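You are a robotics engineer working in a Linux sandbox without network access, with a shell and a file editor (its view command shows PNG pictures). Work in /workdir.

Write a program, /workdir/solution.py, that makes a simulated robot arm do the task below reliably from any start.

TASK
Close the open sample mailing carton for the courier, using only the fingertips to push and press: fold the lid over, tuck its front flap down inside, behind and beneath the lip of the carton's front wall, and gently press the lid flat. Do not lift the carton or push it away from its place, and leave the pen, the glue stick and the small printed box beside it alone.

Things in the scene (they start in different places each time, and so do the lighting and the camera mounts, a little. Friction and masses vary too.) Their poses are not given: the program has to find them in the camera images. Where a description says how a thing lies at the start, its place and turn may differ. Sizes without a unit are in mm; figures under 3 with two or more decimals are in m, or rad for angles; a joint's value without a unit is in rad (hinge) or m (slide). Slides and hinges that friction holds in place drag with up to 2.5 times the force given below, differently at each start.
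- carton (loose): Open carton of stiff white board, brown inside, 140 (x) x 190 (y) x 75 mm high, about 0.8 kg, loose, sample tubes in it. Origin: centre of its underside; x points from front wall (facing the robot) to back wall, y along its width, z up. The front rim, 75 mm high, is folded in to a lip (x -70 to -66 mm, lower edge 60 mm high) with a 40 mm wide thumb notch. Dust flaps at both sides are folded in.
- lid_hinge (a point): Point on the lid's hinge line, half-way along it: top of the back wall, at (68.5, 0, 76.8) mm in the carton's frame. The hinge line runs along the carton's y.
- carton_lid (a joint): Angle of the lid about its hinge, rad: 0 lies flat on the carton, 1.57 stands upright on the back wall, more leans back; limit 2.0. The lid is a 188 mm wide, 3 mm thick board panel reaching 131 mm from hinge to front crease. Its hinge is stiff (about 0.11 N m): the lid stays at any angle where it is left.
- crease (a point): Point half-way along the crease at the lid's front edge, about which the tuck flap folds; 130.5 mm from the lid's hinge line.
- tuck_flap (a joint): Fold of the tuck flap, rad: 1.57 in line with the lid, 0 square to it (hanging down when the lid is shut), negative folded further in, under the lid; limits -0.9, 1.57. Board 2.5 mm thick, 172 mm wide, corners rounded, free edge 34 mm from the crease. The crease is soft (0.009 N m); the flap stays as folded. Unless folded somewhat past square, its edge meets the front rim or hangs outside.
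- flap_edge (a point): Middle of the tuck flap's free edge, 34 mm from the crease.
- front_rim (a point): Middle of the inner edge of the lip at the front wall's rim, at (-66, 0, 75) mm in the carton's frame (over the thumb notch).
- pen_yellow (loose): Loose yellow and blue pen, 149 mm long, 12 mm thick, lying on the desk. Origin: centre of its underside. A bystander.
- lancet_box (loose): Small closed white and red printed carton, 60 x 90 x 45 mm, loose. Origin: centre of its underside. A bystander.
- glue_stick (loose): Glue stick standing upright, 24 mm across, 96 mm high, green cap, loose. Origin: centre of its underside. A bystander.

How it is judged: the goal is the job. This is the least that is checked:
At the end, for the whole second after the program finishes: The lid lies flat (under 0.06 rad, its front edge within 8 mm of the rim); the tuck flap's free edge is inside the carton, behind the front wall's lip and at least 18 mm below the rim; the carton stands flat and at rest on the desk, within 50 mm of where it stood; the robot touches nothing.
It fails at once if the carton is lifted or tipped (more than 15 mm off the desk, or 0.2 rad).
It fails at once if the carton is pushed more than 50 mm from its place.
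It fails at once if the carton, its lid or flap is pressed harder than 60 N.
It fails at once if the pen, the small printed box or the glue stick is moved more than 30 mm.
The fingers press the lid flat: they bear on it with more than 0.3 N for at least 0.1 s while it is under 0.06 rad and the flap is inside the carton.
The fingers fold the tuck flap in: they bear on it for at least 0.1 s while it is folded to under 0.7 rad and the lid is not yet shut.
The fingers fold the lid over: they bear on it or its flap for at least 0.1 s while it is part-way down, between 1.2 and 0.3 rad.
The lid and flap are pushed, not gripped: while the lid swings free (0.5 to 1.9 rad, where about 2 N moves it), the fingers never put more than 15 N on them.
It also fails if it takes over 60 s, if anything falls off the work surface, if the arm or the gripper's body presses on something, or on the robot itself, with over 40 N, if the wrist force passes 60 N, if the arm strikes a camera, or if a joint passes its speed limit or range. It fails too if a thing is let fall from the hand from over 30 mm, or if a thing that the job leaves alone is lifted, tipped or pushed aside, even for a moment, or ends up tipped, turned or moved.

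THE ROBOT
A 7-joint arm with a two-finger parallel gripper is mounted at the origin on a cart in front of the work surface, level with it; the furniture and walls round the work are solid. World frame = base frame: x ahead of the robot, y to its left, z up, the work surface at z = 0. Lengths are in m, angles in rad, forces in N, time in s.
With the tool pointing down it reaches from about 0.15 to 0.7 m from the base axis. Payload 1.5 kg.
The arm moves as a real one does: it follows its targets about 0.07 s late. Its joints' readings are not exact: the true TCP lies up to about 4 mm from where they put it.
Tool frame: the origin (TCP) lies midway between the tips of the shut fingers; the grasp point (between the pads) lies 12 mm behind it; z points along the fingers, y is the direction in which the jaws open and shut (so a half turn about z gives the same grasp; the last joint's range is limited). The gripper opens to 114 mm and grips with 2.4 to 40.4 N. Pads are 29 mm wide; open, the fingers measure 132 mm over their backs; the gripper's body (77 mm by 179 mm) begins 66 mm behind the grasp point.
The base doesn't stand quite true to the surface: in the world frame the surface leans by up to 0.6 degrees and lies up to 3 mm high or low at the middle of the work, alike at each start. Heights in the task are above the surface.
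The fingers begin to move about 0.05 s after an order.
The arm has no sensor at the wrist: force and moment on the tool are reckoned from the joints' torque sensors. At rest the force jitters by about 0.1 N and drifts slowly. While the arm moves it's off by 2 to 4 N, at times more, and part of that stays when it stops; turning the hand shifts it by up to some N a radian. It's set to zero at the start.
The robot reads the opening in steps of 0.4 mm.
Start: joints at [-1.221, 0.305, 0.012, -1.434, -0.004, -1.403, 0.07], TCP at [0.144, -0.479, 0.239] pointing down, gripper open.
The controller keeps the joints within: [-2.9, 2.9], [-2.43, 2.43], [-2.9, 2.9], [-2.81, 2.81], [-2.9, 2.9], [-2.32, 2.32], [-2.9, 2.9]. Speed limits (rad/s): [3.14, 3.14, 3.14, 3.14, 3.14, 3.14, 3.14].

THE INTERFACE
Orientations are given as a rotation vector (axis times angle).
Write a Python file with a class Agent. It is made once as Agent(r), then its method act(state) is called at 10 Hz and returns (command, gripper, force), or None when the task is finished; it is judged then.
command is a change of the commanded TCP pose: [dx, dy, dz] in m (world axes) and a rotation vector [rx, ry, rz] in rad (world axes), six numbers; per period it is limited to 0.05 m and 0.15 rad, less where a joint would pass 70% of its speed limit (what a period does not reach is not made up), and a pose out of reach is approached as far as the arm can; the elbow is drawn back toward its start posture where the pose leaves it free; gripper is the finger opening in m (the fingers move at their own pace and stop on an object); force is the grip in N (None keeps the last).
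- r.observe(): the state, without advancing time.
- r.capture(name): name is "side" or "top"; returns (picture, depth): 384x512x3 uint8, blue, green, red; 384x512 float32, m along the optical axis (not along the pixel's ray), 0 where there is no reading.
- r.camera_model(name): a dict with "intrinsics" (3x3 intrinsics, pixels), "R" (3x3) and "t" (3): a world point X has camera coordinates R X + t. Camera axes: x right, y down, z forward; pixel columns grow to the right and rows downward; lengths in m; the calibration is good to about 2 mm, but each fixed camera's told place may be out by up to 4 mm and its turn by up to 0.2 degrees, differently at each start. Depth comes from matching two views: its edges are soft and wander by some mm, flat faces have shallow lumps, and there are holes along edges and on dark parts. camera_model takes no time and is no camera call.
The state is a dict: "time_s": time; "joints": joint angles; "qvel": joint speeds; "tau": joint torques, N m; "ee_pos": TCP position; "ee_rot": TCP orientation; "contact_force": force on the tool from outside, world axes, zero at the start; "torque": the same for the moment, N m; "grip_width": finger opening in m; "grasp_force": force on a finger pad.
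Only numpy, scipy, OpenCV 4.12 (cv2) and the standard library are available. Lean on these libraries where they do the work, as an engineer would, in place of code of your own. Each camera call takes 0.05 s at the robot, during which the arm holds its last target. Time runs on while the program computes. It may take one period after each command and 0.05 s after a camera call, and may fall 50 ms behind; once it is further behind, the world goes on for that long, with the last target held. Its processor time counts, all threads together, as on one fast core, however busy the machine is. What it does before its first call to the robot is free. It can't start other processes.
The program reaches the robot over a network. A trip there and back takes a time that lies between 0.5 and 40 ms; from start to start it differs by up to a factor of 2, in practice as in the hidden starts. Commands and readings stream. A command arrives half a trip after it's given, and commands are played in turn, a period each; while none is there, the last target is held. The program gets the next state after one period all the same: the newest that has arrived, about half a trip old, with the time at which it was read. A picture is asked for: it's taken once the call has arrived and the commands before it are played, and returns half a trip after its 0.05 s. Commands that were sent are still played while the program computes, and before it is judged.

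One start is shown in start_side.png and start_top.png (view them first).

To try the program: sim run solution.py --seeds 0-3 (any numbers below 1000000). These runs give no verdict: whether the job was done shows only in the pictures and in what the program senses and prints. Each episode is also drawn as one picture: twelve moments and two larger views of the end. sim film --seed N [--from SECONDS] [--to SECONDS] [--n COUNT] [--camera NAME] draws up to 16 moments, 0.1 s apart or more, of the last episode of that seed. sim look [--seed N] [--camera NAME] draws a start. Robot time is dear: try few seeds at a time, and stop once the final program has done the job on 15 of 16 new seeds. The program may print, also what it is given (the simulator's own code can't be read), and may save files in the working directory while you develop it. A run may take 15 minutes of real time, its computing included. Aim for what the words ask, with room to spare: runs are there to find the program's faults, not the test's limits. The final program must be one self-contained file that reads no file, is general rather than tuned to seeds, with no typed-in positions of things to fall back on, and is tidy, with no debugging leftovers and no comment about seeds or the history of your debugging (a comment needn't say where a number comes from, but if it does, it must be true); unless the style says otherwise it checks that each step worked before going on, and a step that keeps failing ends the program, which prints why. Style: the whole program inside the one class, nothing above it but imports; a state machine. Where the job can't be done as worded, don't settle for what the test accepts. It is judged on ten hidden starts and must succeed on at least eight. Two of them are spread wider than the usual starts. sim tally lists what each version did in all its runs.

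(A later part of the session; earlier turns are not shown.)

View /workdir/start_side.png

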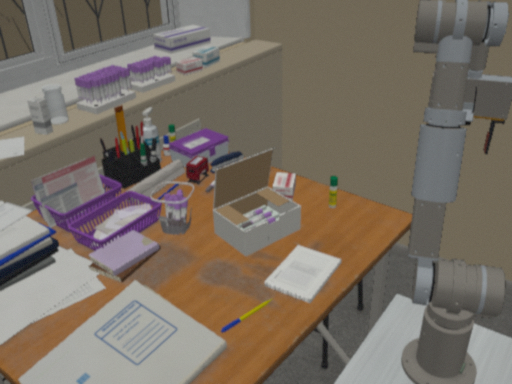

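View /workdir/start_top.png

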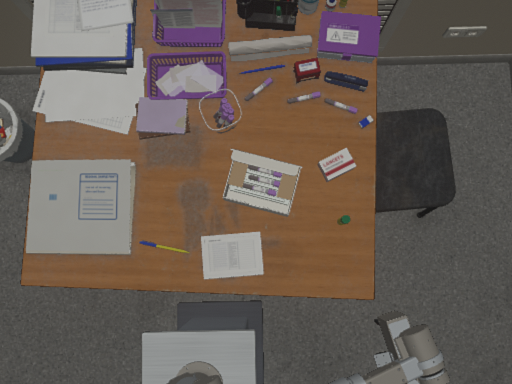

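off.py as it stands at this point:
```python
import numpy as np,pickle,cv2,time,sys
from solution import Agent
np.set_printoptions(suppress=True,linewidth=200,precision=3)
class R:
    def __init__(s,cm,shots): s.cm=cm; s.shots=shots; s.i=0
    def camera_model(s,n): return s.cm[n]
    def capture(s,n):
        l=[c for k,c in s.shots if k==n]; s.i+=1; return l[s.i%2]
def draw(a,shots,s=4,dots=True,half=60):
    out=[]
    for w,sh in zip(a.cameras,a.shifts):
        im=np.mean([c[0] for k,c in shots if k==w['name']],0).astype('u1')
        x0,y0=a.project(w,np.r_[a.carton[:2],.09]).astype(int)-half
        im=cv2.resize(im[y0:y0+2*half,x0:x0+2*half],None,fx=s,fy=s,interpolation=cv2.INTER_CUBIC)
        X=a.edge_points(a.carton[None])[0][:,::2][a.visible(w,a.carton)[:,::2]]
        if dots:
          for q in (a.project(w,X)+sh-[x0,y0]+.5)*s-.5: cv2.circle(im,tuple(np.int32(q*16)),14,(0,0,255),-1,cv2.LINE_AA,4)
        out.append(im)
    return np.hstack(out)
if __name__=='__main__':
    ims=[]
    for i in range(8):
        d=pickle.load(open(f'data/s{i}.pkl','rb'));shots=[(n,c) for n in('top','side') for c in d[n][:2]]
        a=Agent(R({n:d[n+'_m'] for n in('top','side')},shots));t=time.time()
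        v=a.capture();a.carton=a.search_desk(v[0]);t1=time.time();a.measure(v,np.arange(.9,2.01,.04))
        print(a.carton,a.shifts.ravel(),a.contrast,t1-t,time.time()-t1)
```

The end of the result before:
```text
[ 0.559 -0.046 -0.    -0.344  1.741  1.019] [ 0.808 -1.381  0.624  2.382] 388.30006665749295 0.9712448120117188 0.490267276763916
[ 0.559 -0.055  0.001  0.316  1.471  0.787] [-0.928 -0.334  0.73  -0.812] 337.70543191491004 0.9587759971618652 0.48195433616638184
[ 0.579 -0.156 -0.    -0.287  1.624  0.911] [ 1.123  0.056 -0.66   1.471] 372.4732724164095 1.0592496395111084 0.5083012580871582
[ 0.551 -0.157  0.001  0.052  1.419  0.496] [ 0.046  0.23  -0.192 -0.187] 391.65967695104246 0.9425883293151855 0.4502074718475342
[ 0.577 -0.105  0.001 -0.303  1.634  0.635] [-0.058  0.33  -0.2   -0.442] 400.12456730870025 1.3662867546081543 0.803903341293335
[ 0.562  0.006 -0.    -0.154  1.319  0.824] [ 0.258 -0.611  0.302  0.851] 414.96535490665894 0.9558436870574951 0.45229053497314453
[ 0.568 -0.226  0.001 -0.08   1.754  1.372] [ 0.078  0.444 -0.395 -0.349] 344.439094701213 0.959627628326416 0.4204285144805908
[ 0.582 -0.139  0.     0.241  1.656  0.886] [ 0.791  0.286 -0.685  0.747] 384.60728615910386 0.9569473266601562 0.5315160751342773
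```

```bash
cd /workdir; sim run dev.py --seeds 0-1; ls pics
```

```text
seed 0: ran (25.59 s, 1.73 s of it while the program computed)
  peaks (forces smoothed over 0.04 s; joint_speed as a share of its limit): {'wrist_N': 10.27, 'joint_speed': 0.32}
  printed:
      0.2 find      0.5586 -0.0464 -0.0003 -0.344 1.743 1.015 [ 0.8 -1.4  0.6  2.4] True c=387 cpu=1.05
     10.0 fold_lid  0.5580 -0.0470 0.0002 -0.358 0.798 1.353 [ 1.1 -1.1  0.3  2.5] True c=409 cpu=0.81
     16.2 fold_flap 0.5577 -0.0468 0.0002 -0.360 0.783 -0.417 [ 1.2 -1.3  0.4  2.7] True c=387 cpu=1.00
     23.8 press_lid 0.5583 -0.0465 0.0004 -0.358 -0.010 0.246 [ 0.9 -1.1  0.4  2.2] True c=411 cpu=1.39
    The carton is closed.
    id 1570227
seed 1: ran (25.14 s, 1.27 s of it while the program computed)
  peaks (forces smoothed over 0.04 s; joint_speed as a share of its limit): {'wrist_N': 9.98, 'joint_speed': 0.29}
  printed:
      0.1 find      0.5595 -0.0548 0.0009 0.313 1.472 0.715 [-0.9 -0.1  0.6 -0.9] True c=335 cpu=0.59
      9.2 fold_lid  0.5594 -0.0554 0.0007 0.311 0.782 0.817 [-0.8 -0.   0.4 -0.9] True c=359 cpu=1.24
     15.6 fold_flap 0.5595 -0.0552 0.0007 0.309 0.771 -0.355 [-0.8 -0.1  0.5 -0.9] True c=368 cpu=1.15
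     23.3 press_lid 0.5596 -0.0553 0.0009 0.307 -0.005 0.355 [-0.8 -0.   0.4 -1. ] True c=418 cpu=1.18
    The carton is closed.
    id 1650806
seed 0 drawn, picture: /workdir/pics/film_11_0.png
seed 1 drawn, picture: /workdir/pics/film_11_1.png
2 run
a.png
b.png
film_11_0.png
film_11_1.png
film_9_3.png
look_2.png
```

```bash
cd /workdir; cat > show.py <<'E'
from off import *
rows=[]
for k in sys.argv[1:]:
    log,looks,cm=pickle.load(open(f'data/r_{k}.pkl','rb'))
    r=[]
    for L in looks[1:4]:
        a=Agent(R(cm,L['shots']));a.carton,a.shifts=L['post'];im=draw(a,L['shots'],half=56,s=3);r.append(im)
    while len(r)<3:r.append(r[0]*0)
    rows.append(np.hstack(r))
cv2.imwrite('pics/a.png',np.vstack(rows))
E
python3 show.py 1570227 1650806; python3 - <<'E'
import pickle,numpy as np
np.set_printoptions(suppress=True,precision=1,linewidth=200)
log,looks,cm=pickle.load(open('/workdir/data/r_1570227.pkl','rb'))
for (st,s,t) in log[35:]: print('%.1f'%st['time_s'],s,t*1e3,(st['ee_pos']-t)*1e3,st['contact_force'],round(st['joints'][3],2))
E
```

View /workdir/pics/film_11_0.png

View /workdir/pics/a.png

```text
4.8 fold_lid [677.  -88.8 268.1] [-25.4   6.   -0.5] [-9.7 -1.6 -1.5] -1.02
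4.9 fold_lid [680.2 -90.  268.1] [-11.2   0.8  -1. ] [-8.9 -3.  -2.7] -0.94
5.0 fold_lid [680.2 -90.  268.1] [-0.9 -0.3 -1.3] [-9.  -2.7 -2.4] -0.89
5.1 fold_lid [680.2 -90.  268.1] [ 0.9 -0.1 -0.5] [-7.7 -2.8 -2.2] -0.87
5.2 fold_lid [680.2 -90.  264.8] [1.1 1.4 4. ] [-9.6 -3.7 -0.7] -0.87
5.3 fold_lid [680.2 -90.  258.1] [ 1.4  2.9 10.5] [-8.6 -3.1 -1.2] -0.87
5.4 fold_lid [680.2 -90.  248.1] [ 2.5  4.1 17. ] [-9.  -1.7  0.4] -0.88
5.5 fold_lid [680.2 -90.  238.1] [ 2.4  5.9 17.9] [-8.8 -0.3 -0. ] -0.9
5.6 fold_lid [680.2 -90.  228.1] [ 0.8  3.5 16.1] [-8.4 -2.3 -1.5] -0.93
5.7 fold_lid [680.2 -90.  218.1] [-0.5 -0.4 16. ] [-5.6 -2.1 -0.7] -0.96
5.8 fold_lid [680.2 -90.  208.1] [-1.1 -3.7 17.2] [-9.6 -0.8 -1.1] -0.98
5.9 fold_lid [680.2 -90.  198.1] [-1.7 -6.2 18.5] [-7.2 -1.6 -0.3] -1.01
6.0 fold_lid [680.2 -90.  190.3] [-1.2 -4.5 18.2] [-8.6 -2.3 -0.4] -1.03
6.1 fold_lid [680.2 -90.  185.8] [ 0.   1.4 15.1] [-7.6 -1.6 -1.7] -1.05
6.2 fold_lid [680.2 -90.  184.7] [0.8 6.9 8. ] [-7.1 -1.9 -1. ] -1.06
6.3 fold_lid [678.1 -89.2 185.3] [2.7 4.9 1. ] [-8.8 -1.1 -3.1] -1.07
6.4 fold_lid [673.8 -87.7 186.4] [ 6.  -1.1 -2.9] [-6.8 -1.3 -1.7] -1.07
6.5 fold_lid [667.4 -85.4 187.9] [ 9.5 -6.8 -7.3] [-8.3 -1.2 -1.7] -1.08
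6.6 fold_lid [660.9 -83.1 189. ] [ 10.2 -10.4  -8.7] [-7.9 -2.1 -3. ] -1.1
6.7 fold_lid [654.4 -80.7 189.8] [11.  -7.7 -5. ] [-7.8 -1.3 -2.3] -1.12
6.8 fold_lid [647.8 -78.4 190.2] [12.2 -1.7 -1. ] [-8.5 -3.8 -3.4] -1.15
6.9 fold_lid [641.2 -76.  190.1] [13.9  1.   1.7] [-8.2 -0.2 -2.6] -1.17
7.0 fold_lid [634.6 -73.6 189.8] [14.   0.2  2.7] [-6.9 -1.3 -2.2] -1.2
7.1 fold_lid [628.1 -71.3 189. ] [12.7 -2.3  3.3] [-7.  -0.4 -1.7] -1.22
7.2 fold_lid [621.6 -69.  187.8] [11.2 -4.9  3.2] [-5.4 -0.6 -0.4] -1.25
7.3 fold_lid [615.2 -66.7 186.2] [10.3 -6.1  3.2] [-6.  -0.4  0.1] -1.28
7.4 fold_lid [608.9 -64.4 184.2] [10.  -6.5  3.6] [-6.4 -1.7  0.1] -1.3
7.5 fold_lid [602.8 -62.2 181.7] [ 9.8 -6.4  4.2] [-5.  -2.4 -1.1] -1.33
7.6 fold_lid [596.8 -60.1 178.9] [ 9.6 -6.3  4.7] [-6.6 -1.8 -0.1] -1.36
7.7 fold_lid [591.  -58.  175.6] [ 9.4 -6.3  5.2] [-6.3 -1.1 -0.4] -1.38
7.8 fold_lid [585.4 -56.  171.9] [ 7.3 -5.3  5.5] [-6.8 -2.1 -1.2] -1.41
7.9 fold_lid [580.  -54.  167.9] [ 8.2 -3.9  6.2] [-6.5 -2.9 -0.1] -1.43
8.0 fold_lid [574.9 -52.2 163.5] [ 8.9 -2.3  7.1] [-7.9 -4.2  0.1] -1.46
8.1 fold_lid [570.1 -50.5 158.7] [ 9.1 -1.4  8. ] [-7.9 -3.2 -0.3] -1.48
8.2 fold_lid [566.5 -49.2 155. ] [ 7.9 -0.5  7.5] [-8.2 -3.  -0.2] -1.5
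8.3 fold_lid [564.6 -48.5 152.8] [5.2 0.6 5.1] [-8.7 -2.  -0.2] -1.53
8.4 fold_lid [564.2 -48.4 152.3] [2.4 1.6 2.1] [-7.4 -3.  -0.6] -1.54
8.5 fold_lid [564.2 -48.4 162.3] [ 0.7  2.3 -9.8] [-7.2 -2.5 -0.4] -1.55
8.6 fold_lid [564.2 -48.4 182.3] [ -0.2   2.3 -29.3] [-6.1 -1.9 -2.4] -1.55
8.7 fold_lid [564.2 -48.4 212.3] [ -3.2   1.2 -49.5] [-9.2 -1.  -5.3] -1.53
8.8 fold_lid [558.9 -47.9 237. ] [  2.7  -0.4 -51.3] [-8.6 -2.3 -3.9] -1.49
8.9 fold_lid [543.6 -46.5 251.6] [ 19.   -3.2 -35.3] [-7.9 -1.4 -3.4] -1.43
9.0 fold_lid [518.4 -44.2 256.3] [ 38.7  -5.6 -15.6] [-6.4 -2.9 -1.6] -1.4
9.1 fold_lid [488.5 -41.5 256.3] [51.7 -7.4 -0.9] [-6.5 -4.4  0.1] -1.41
9.2 fold_lid [458.6 -38.8 256.3] [55.7 -7.   4.1] [-7.  -2.1 -1.1] -1.46
9.3 fold_lid [428.7 -36.1 256.3] [54.8 -6.1  3.6] [-7.9 -0.7 -0.3] -1.52
9.4 fold_lid [398.9 -33.4 256.3] [53.7 -5.5  2.5] [-8.4 -1.6 -2.2] -1.59
9.5 fold_lid [375.7 -31.3 256.3] [46.3 -4.4  1.6] [-5.8 -2.5 -2.8] -1.65
9.6 fold_lid [362.5 -30.1 256.3] [30.6 -2.8  1.1] [-8.8 -1.4 -0.7] -1.7
9.7 fold_lid [359.3 -29.8 256.3] [12.4 -1.1  0.8] [-9.5 -3.2  0.5] -1.74
9.8 fold_lid [359.3 -29.8 256.3] [ 1.  -0.5  0.3] [-10.7  -2.3  -0.1] -1.76
9.9 fold_lid [359.3 -29.8 256.3] [-1.3  0.7 -0.4] [-8.9 -1.6 -0.4] -1.76
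10.0 fold_flap [365.7 -29.8 254.6] [-7.   1.   1.2] [-8.8 -3.9  0.8] -1.76
10.5 fold_flap [378.6 -29.8 251.1] [-20.9   0.9   3.1] [-10.8  -1.6   0.4] -1.76
10.6 fold_flap [397.9 -29.7 246. ] [-31.7   0.9   6.2] [-10.3  -2.7   0. ] -1.75
10.7 fold_flap [417.3 -29.7 240.8] [-35.3   0.9   8.3] [-10.2  -1.5   1.7] -1.72
10.8 fold_flap [436.6 -29.7 235.7] [-34.4   0.3   8.7] [-8.8 -1.9 -0.7] -1.69
10.9 fold_flap [455.9 -29.6 230.5] [-33.4   0.3   8.6] [-8.2 -1.6 -2.2] -1.65
11.0 fold_flap [475.2 -29.6 225.4] [-33.3   0.2   8.6] [-9.8 -1.3 -1.9] -1.61
11.1 fold_flap [493.7 -29.5 220.4] [-32.6   0.1   8.4] [-9.7 -3.1 -1.5] -1.57
11.2 fold_flap [505.8 -29.5 217.2] [-25.5   0.1   6.6] [-9.8 -1.1 -1.7] -1.52
11.3 fold_flap [511.4 -29.5 215.7] [-12.2   0.1   3.2] [-7.3 -0.9 -0.7] -1.48
11.4 fold_flap [511.4 -29.5 215.7] [-2.2 -0.2  0.3] [-7.4 -1.7 -1.4] -1.46
11.5 fold_flap [511.4 -29.5 215.7] [ 1.1 -0.5 -0.2] [-8.5 -1.5 -1.5] -1.45
11.6 fold_flap [511.4 -29.5 214.4] [-0.6 -0.4  1.7] [-9.  -1.1  0.1] -1.44
11.7 fold_flap [511.4 -29.5 211.7] [-1.1 -0.5  4.4] [-8.3 -1.7 -0.6] -1.44
11.8 fold_flap [511.4 -29.5 207.7] [ 1.1 -0.4  8.3] [-7.1 -0.9 -1.1] -1.44
11.9 fold_flap [511.4 -29.5 203.7] [ 3.1 -0.4  9.7] [-5.8 -2.  -0.5] -1.45
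12.0 fold_flap [511.4 -29.5 199.7] [ 0.3 -0.3  9. ] [-8.1 -2.6 -1.1] -1.46
12.1 fold_flap [510.5 -29.2 196.1] [-0.5 -0.4  7.2] [-8.4 -2.   0.5] -1.47
12.2 fold_flap [508.8 -28.6 192.8] [ 1.5 -0.7  5.6] [-8.6 -0.9  0. ] -1.48
12.3 fold_flap [506.6 -27.7 189.6] [ 3.3 -1.2  4.7] [-9.  -0.9 -0.3] -1.49
12.4 fold_flap [504.6 -27.  186.2] [ 3.7 -1.3  4.2] [-9.2 -1.9 -1.3] -1.5
12.5 fold_flap [503.1 -26.4 182.6] [ 2.8 -1.   3.4] [-5.9 -1.3  0.3] -1.52
12.6 fold_flap [501.9 -26.  178.8] [ 2.  -0.7  3.9] [-7.3 -1.  -0. ] -1.53
12.7 fold_flap [501.2 -25.7 174.9] [ 1.2 -0.6  5.7] [-7.7 -1.4 -0.1] -1.54
12.8 fold_flap [500.9 -25.6 171. ] [ 0.6 -0.3  7.4] [-6.2 -0.5 -0.4] -1.55
12.9 fold_flap [501.2 -25.7 167. ] [-0.8  0.2  8.3] [-8.4 -2.6 -0. ] -1.56
13.0 fold_flap [501.8 -25.9 163.1] [-2.1  0.7  9.6] [-7.6 -1.4  1. ] -1.56
13.1 fold_flap [502.5 -26.2 159.2] [-1.6  1.  10.3] [-8.7 -0.7 -0.3] -1.57
13.2 fold_flap [503.3 -26.5 155.3] [-1.3  1.3  8.9] [-9.  -2.5  0.6] -1.58
13.3 fold_flap [504.4 -26.9 151.5] [-1.4  1.5  7.1] [-9.3 -2.8  0.3] -1.58
13.4 fold_flap [505.9 -27.5 147.9] [-1.3  1.4  5.8] [-11.1  -0.8   0.4] -1.58
13.5 fold_flap [508.  -28.3 144.7] [-1.1  1.2  5. ] [-8.5 -0.5  1.3] -1.58
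13.6 fold_flap [509.7 -28.9 142.4] [-2.8  1.2  3.6] [-7.7 -2.4  1.1] -1.59
13.7 fold_flap [510.7 -29.3 141.3] [-3.3  0.9  1.3] [-8.5 -2.1  0. ] -1.59
13.8 fold_flap [510.9 -29.3 141.2] [-2.9  0.3 -0.9] [-7.8 -1.   0.9] -1.59
13.9 fold_flap [510.9 -29.3 141.2] [-2.6 -0.1 -1.8] [-10.    0.9   1. ] -1.58
14.0 fold_flap [510.9 -29.3 141.2] [-2.4 -0.7 -1. ] [-8.7  0.1  0.1] -1.58
14.1 fold_flap [510.9 -29.3 141.2] [-0.9 -0.9 -0.3] [-9.7 -1.2 -0.2] -1.58
14.2 fold_flap [507.8 -28.2 141.2] [ 3.5 -2.1  0.2] [-9.8 -1.8 -0.9] -1.58
14.3 fold_flap [501.5 -25.8 141.2] [10.5 -4.4  0.2] [-10.5  -1.6  -0.9] -1.58
14.4 fold_flap [492.2 -22.3 141.2] [19.7 -7.9  0. ] [-6.9 -3.3 -0.6] -1.59
14.5 fold_flap [485.9 -20.  141.2] [16.6 -8.3  0.1] [-8.2 -1.   0.5] -1.61
14.6 fold_flap [482.8 -18.8 141.2] [ 7.5 -3.2  0.7] [-6.9 -2.9 -0.8] -1.64
14.7 fold_flap [482.8 -18.8 141.2] [1.  3.1 1. ] [-8.8 -0.8 -1.2] -1.66
14.8 fold_flap [482.8 -18.8 141.2] [-1.5  3.2  1. ] [-7.6 -1.9 -0.6] -1.67
14.9 fold_flap [482.8 -18.8 141.2] [-0.8  2.   0.9] [-7.4 -2.3 -0.6] -1.67
15.0 fold_flap [482.8 -18.8 151.2] [-0.7  1.2 -9.1] [-8.6 -1.2 -1.2] -1.67
15.1 fold_flap [482.8 -18.8 171.2] [ -1.2   0.4 -28.6] [-8.9 -0.9 -1.3] -1.67
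15.2 fold_flap [482.8 -18.8 201.2] [ -2.6  -0.6 -48.7] [-8.3 -2.7 -1.6] -1.65
15.3 fold_flap [476.  -19.4 224.4] [  4.6  -0.9 -49.6] [-9.  -2.7 -2.7] -1.61
15.4 fold_flap [459.3 -21.  237.6] [ 23.8  -0.1 -33.2] [-6.5 -1.9 -2.2] -1.56
15.5 fold_flap [432.6 -23.4 240.7] [ 42.3   1.7 -13.6] [-6.3 -2.1 -1.3] -1.54
15.6 fold_flap [402.7 -26.2 240.7] [55.6  3.2  0.5] [-5.5 -1.3  0.6] -1.56
15.7 fold_flap [378.1 -28.4 240.7] [50.5  3.6  3.7] [-7.8 -0.5  1. ] -1.62
15.8 fold_flap [363.4 -29.8 240.7] [33.   2.7  3.5] [-8.8 -2.  -0.6] -1.69
15.9 fold_flap [358.7 -30.2 240.7] [13.8  1.3  2.5] [-9.2 -0.7 -0.9] -1.75
16.0 fold_flap [358.7 -30.2 240.7] [ 0.8 -1.5  1.5] [-10.   -2.    0.1] -1.78
16.1 fold_flap [358.7 -30.2 240.7] [-2.2 -1.8  0.4] [-9.4 -1.3 -0.7] -1.79
16.2 press_lid [365.2 -30.9 239.4] [-6.8  0.8  1.2] [-7.9 -3.  -0.3] -1.8
16.9 press_lid [378.2 -32.3 236.8] [-20.6   5.4   1.8] [-9.  -1.2 -0.1] -1.8
17.0 press_lid [397.7 -34.4 232.8] [-32.6   6.6   3.3] [-11.5  -2.9  -0.5] -1.79
17.1 press_lid [417.2 -36.5 228.8] [-35.7   7.3   5.5] [-9.  -1.3 -1.4] -1.76
17.2 press_lid [436.7 -38.6 224.9] [-34.6   7.2   6.2] [-9.1 -2.2 -1.5] -1.73
17.3 press_lid [456.2 -40.7 220.9] [-34.2   5.9   6.4] [-8.6 -2.5 -2. ] -1.69
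17.4 press_lid [475.7 -42.9 217. ] [-34.1   5.    6.5] [-10.   -1.9  -1.8] -1.66
17.5 press_lid [495.2 -45.  213. ] [-34.1   4.5   6.6] [-9.6 -2.6 -1.1] -1.62
17.6 press_lid [514.7 -47.1 209. ] [-34.1   4.2   6.6] [-10.3  -1.8  -3.5] -1.58
17.7 press_lid [534.1 -49.2 205.1] [-34.1   4.1   6.6] [-11.1  -1.9  -0.3] -1.54
17.8 press_lid [553.6 -51.3 201.1] [-34.1   4.1   6.7] [-8.9 -1.1 -1.4] -1.5
17.9 press_lid [567.6 -52.8 192.6] [-28.6   3.5  11.2] [-9.1 -2.  -2.3] -1.46
18.0 press_lid [575.1 -53.6 181.1] [-17.2   2.2  17.8] [-8.9 -2.2 -0.1] -1.42
18.1 press_lid [576.  -53.7 170.9] [-5.5  0.7 18.9] [-8.9 -0.6 -0.7] -1.4
18.2 press_lid [576.  -53.7 166.5] [ 1.2 -0.9 13.3] [-8.1 -0.6 -2.9] -1.4
18.3 press_lid [576.  -53.7 166.5] [ 2.5 -2.2  5.8] [-8.7 -2.1 -1.1] -1.41
18.4 press_lid [576.  -53.7 166.5] [ 1.6 -3.1  1.8] [-8.8 -2.9 -1.2] -1.42
18.5 press_lid [574.6 -53.2 165.3] [ 2.2 -4.2  1.9] [-7.  -2.6  0.6] -1.42
18.6 press_lid [571.7 -52.1 162.8] [ 4.2 -4.7  3. ] [-8.3 -2.4 -0.2] -1.43
18.7 press_lid [567.4 -50.5 158.9] [ 6.2 -4.1  3.5] [-7.9 -1.3 -1.9] -1.44
18.8 press_lid [563.3 -48.9 154.8] [ 6.8 -3.   4.5] [-7.2 -1.5 -1. ] -1.45
18.9 press_lid [559.5 -47.5 150.4] [ 6.5 -2.2  6.5] [-6.9 -3.2 -0.8] -1.47
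19.0 press_lid [555.9 -46.1 145.8] [ 6.3 -1.3  8.4] [-6.2 -3.5 -1.3] -1.49
19.1 press_lid [552.5 -44.9 141. ] [ 6.7 -1.4 10.1] [-5.7 -3.1 -1. ] -1.51
19.2 press_lid [549.4 -43.7 136. ] [ 5.9 -1.4 10.4] [-8.  -1.1  0.2] -1.53
19.3 press_lid [546.6 -42.6 130.8] [ 4.9 -1.  10.1] [-7.4 -2.2 -0.3] -1.55
19.4 press_lid [544.  -41.7 125.5] [ 4.2 -0.7  9.7] [-10.   -4.1  -1.5] -1.57
19.5 press_lid [541.7 -40.8 120.1] [ 3.9 -0.8  9.6] [-7.5 -0.9  1.2] -1.58
19.6 press_lid [539.7 -40.  114.5] [ 3.7 -1.  10. ] [-6.1  0.1  0.8] -1.6
19.7 press_lid [538.  -39.4 108.8] [ 3.4 -1.2 10.9] [-9.5  0.3  0.8] -1.62
19.8 press_lid [536.6 -38.9 103. ] [ 3.1 -1.3 12.1] [-8.2 -1.5  0.1] -1.63
19.9 press_lid [535.4 -38.4  97.3] [ 2.5 -1.4 11.9] [-8.6 -1.  -0.3] -1.64
20.0 press_lid [534.8 -38.2  93.6] [ 1.3 -1.2  8.5] [-9.  -0.4  0.5] -1.65
20.1 press_lid [534.6 -38.1  91.8] [ 0.2 -0.9  3.7] [-7.9  0.  -0.3] -1.66
20.2 press_lid [534.6 -38.1  90.8] [-0.4 -0.7  0.8] [-8.1 -1.7 -0.3] -1.67
20.3 press_lid [534.6 -38.1  89.8] [-0.5 -0.7  0.2] [-8.7 -1.9 -1.2] -1.67
20.4 press_lid [534.6 -38.1  88.8] [-0.3 -0.7  0.2] [-9.3 -3.2 -0.6] -1.67
20.5 press_lid [534.6 -38.1  87.8] [-0.3 -0.8  0.2] [-7.9 -2.1 -0.7] -1.68
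20.6 press_lid [534.6 -38.1  86.8] [-0.3 -0.8  0.2] [-7.2 -2.1 -0.2] -1.68
20.7 press_lid [534.6 -38.1  85.8] [-0.2 -0.8  0.1] [-7.  -1.4 -0.7] -1.68
20.8 press_lid [534.6 -38.1  84.8] [-0.2 -0.7  0.1] [-9.  -1.2  1.5] -1.68
20.9 press_lid [534.6 -38.1  83.8] [-0.3 -0.7  0.1] [-9.2 -2.3  0.8] -1.68
21.0 press_lid [534.6 -38.1  82.8] [-0.3 -0.7  0.1] [-8.9 -1.5  0.2] -1.68
21.1 press_lid [534.6 -38.1  81.8] [-0.2 -0.7  0.1] [-10.1  -2.   -0.1] -1.68
21.2 press_lid [534.6 -38.1  80.8] [-0.2 -0.6  0.1] [-9.3 -1.8  0.7] -1.68
21.3 press_lid [534.6 -38.1  79.8] [-0.3 -0.6  0.1] [-9.1 -1.3  1.3] -1.68
21.4 press_lid [534.6 -38.1  78.8] [-0.2 -0.6  0.1] [-9.7 -1.   2.3] -1.69
21.5 press_lid [534.6 -38.1  77.8] [-0.2 -0.6  0.1] [-9.6  0.4 -0.6] -1.69
21.6 press_lid [534.6 -38.1  76.8] [-0.2 -0.6  0.1] [-8.4 -1.1 -2.1] -1.69
21.7 press_lid [534.6 -38.1  75.8] [-0.2 -0.5  0.1] [-8.8 -0.6 -1.9] -1.69
21.8 press_lid [534.6 -38.1  74.8] [-0.2 -0.6  0.8] [-9.3  0.1  2.8] -1.69
21.9 press_lid [534.6 -38.1  74.8] [-0.2 -0.6  0.6] [-10.6  -0.5   6.5] -1.69
22.0 press_lid [534.6 -38.1  74.8] [-0.2 -0.6  0.6] [-11.4  -0.1   8.5] -1.69
22.1 press_lid [534.6 -38.1  74.8] [-0.2 -0.6  0.6] [-11.5  -0.2   8.6] -1.69
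22.2 press_lid [534.6 -38.1  74.8] [-0.2 -0.6  0.6] [-11.5  -0.2   8.4] -1.69
22.3 press_lid [534.6 -38.1  84.8] [-0.2 -0.6 -9.4] [-11.5  -0.2   8.3] -1.69
22.4 press_lid [534.6 -38.1 104.8] [ -0.2  -0.6 -29.3] [-9.  -0.2  4.6] -1.69
22.5 press_lid [534.6 -38.1 134.8] [ -4.5  -0.4 -53.3] [-9.4 -1.6 -3.2] -1.68
22.6 press_lid [534.6 -38.1 164.8] [ -3.7  -1.  -61.6] [-7.7 -3.2 -4.1] -1.65
22.7 press_lid [533.1 -38.  193.3] [  0.5  -1.2 -58.1] [-8.9 -2.5 -1.3] -1.61
22.8 press_lid [521.6 -37.5 211.8] [ 13.3  -1.1 -44.5] [-9.  -1.1  0.1] -1.56
22.9 press_lid [500.1 -36.5 220.3] [ 33.5  -1.4 -24.5] [-6.6 -0.5 -2.2] -1.52
23.0 press_lid [470.1 -35.2 220.3] [50.7 -2.2 -5.5] [-6.6 -3.  -1.5] -1.51
23.1 press_lid [440.1 -33.8 220.3] [58.8 -2.7  3.5] [-5.7 -2.2 -0.7] -1.55
23.2 press_lid [410.2 -32.4 220.3] [54.8 -2.7  3.6] [-10.4  -0.8  -0.7] -1.61
23.3 press_lid [382.9 -31.2 220.3] [50.8 -2.5  2.9] [-8.7  0.3 -1. ] -1.68
23.4 press_lid [365.7 -30.4 220.3] [37.9 -1.9  2.2] [-8.9 -2.2 -1.5] -1.74
23.5 press_lid [358.4 -30.1 220.3] [19.5 -1.   1.7] [-8.3 -0.8  0.6] -1.8
23.6 press_lid [358.4 -30.1 220.3] [ 3.9 -0.8  1.3] [-7.6 -1.9 -1.6] -1.83
23.7 press_lid [358.4 -30.1 220.3] [-1.9 -0.4  1.2] [-9.4 -3.   0.3] -1.84
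23.8 done [358.4 -30.1 220.3] [-1.5  0.3  1.1] [-8.3 -2.4 -0.3] -1.84
```

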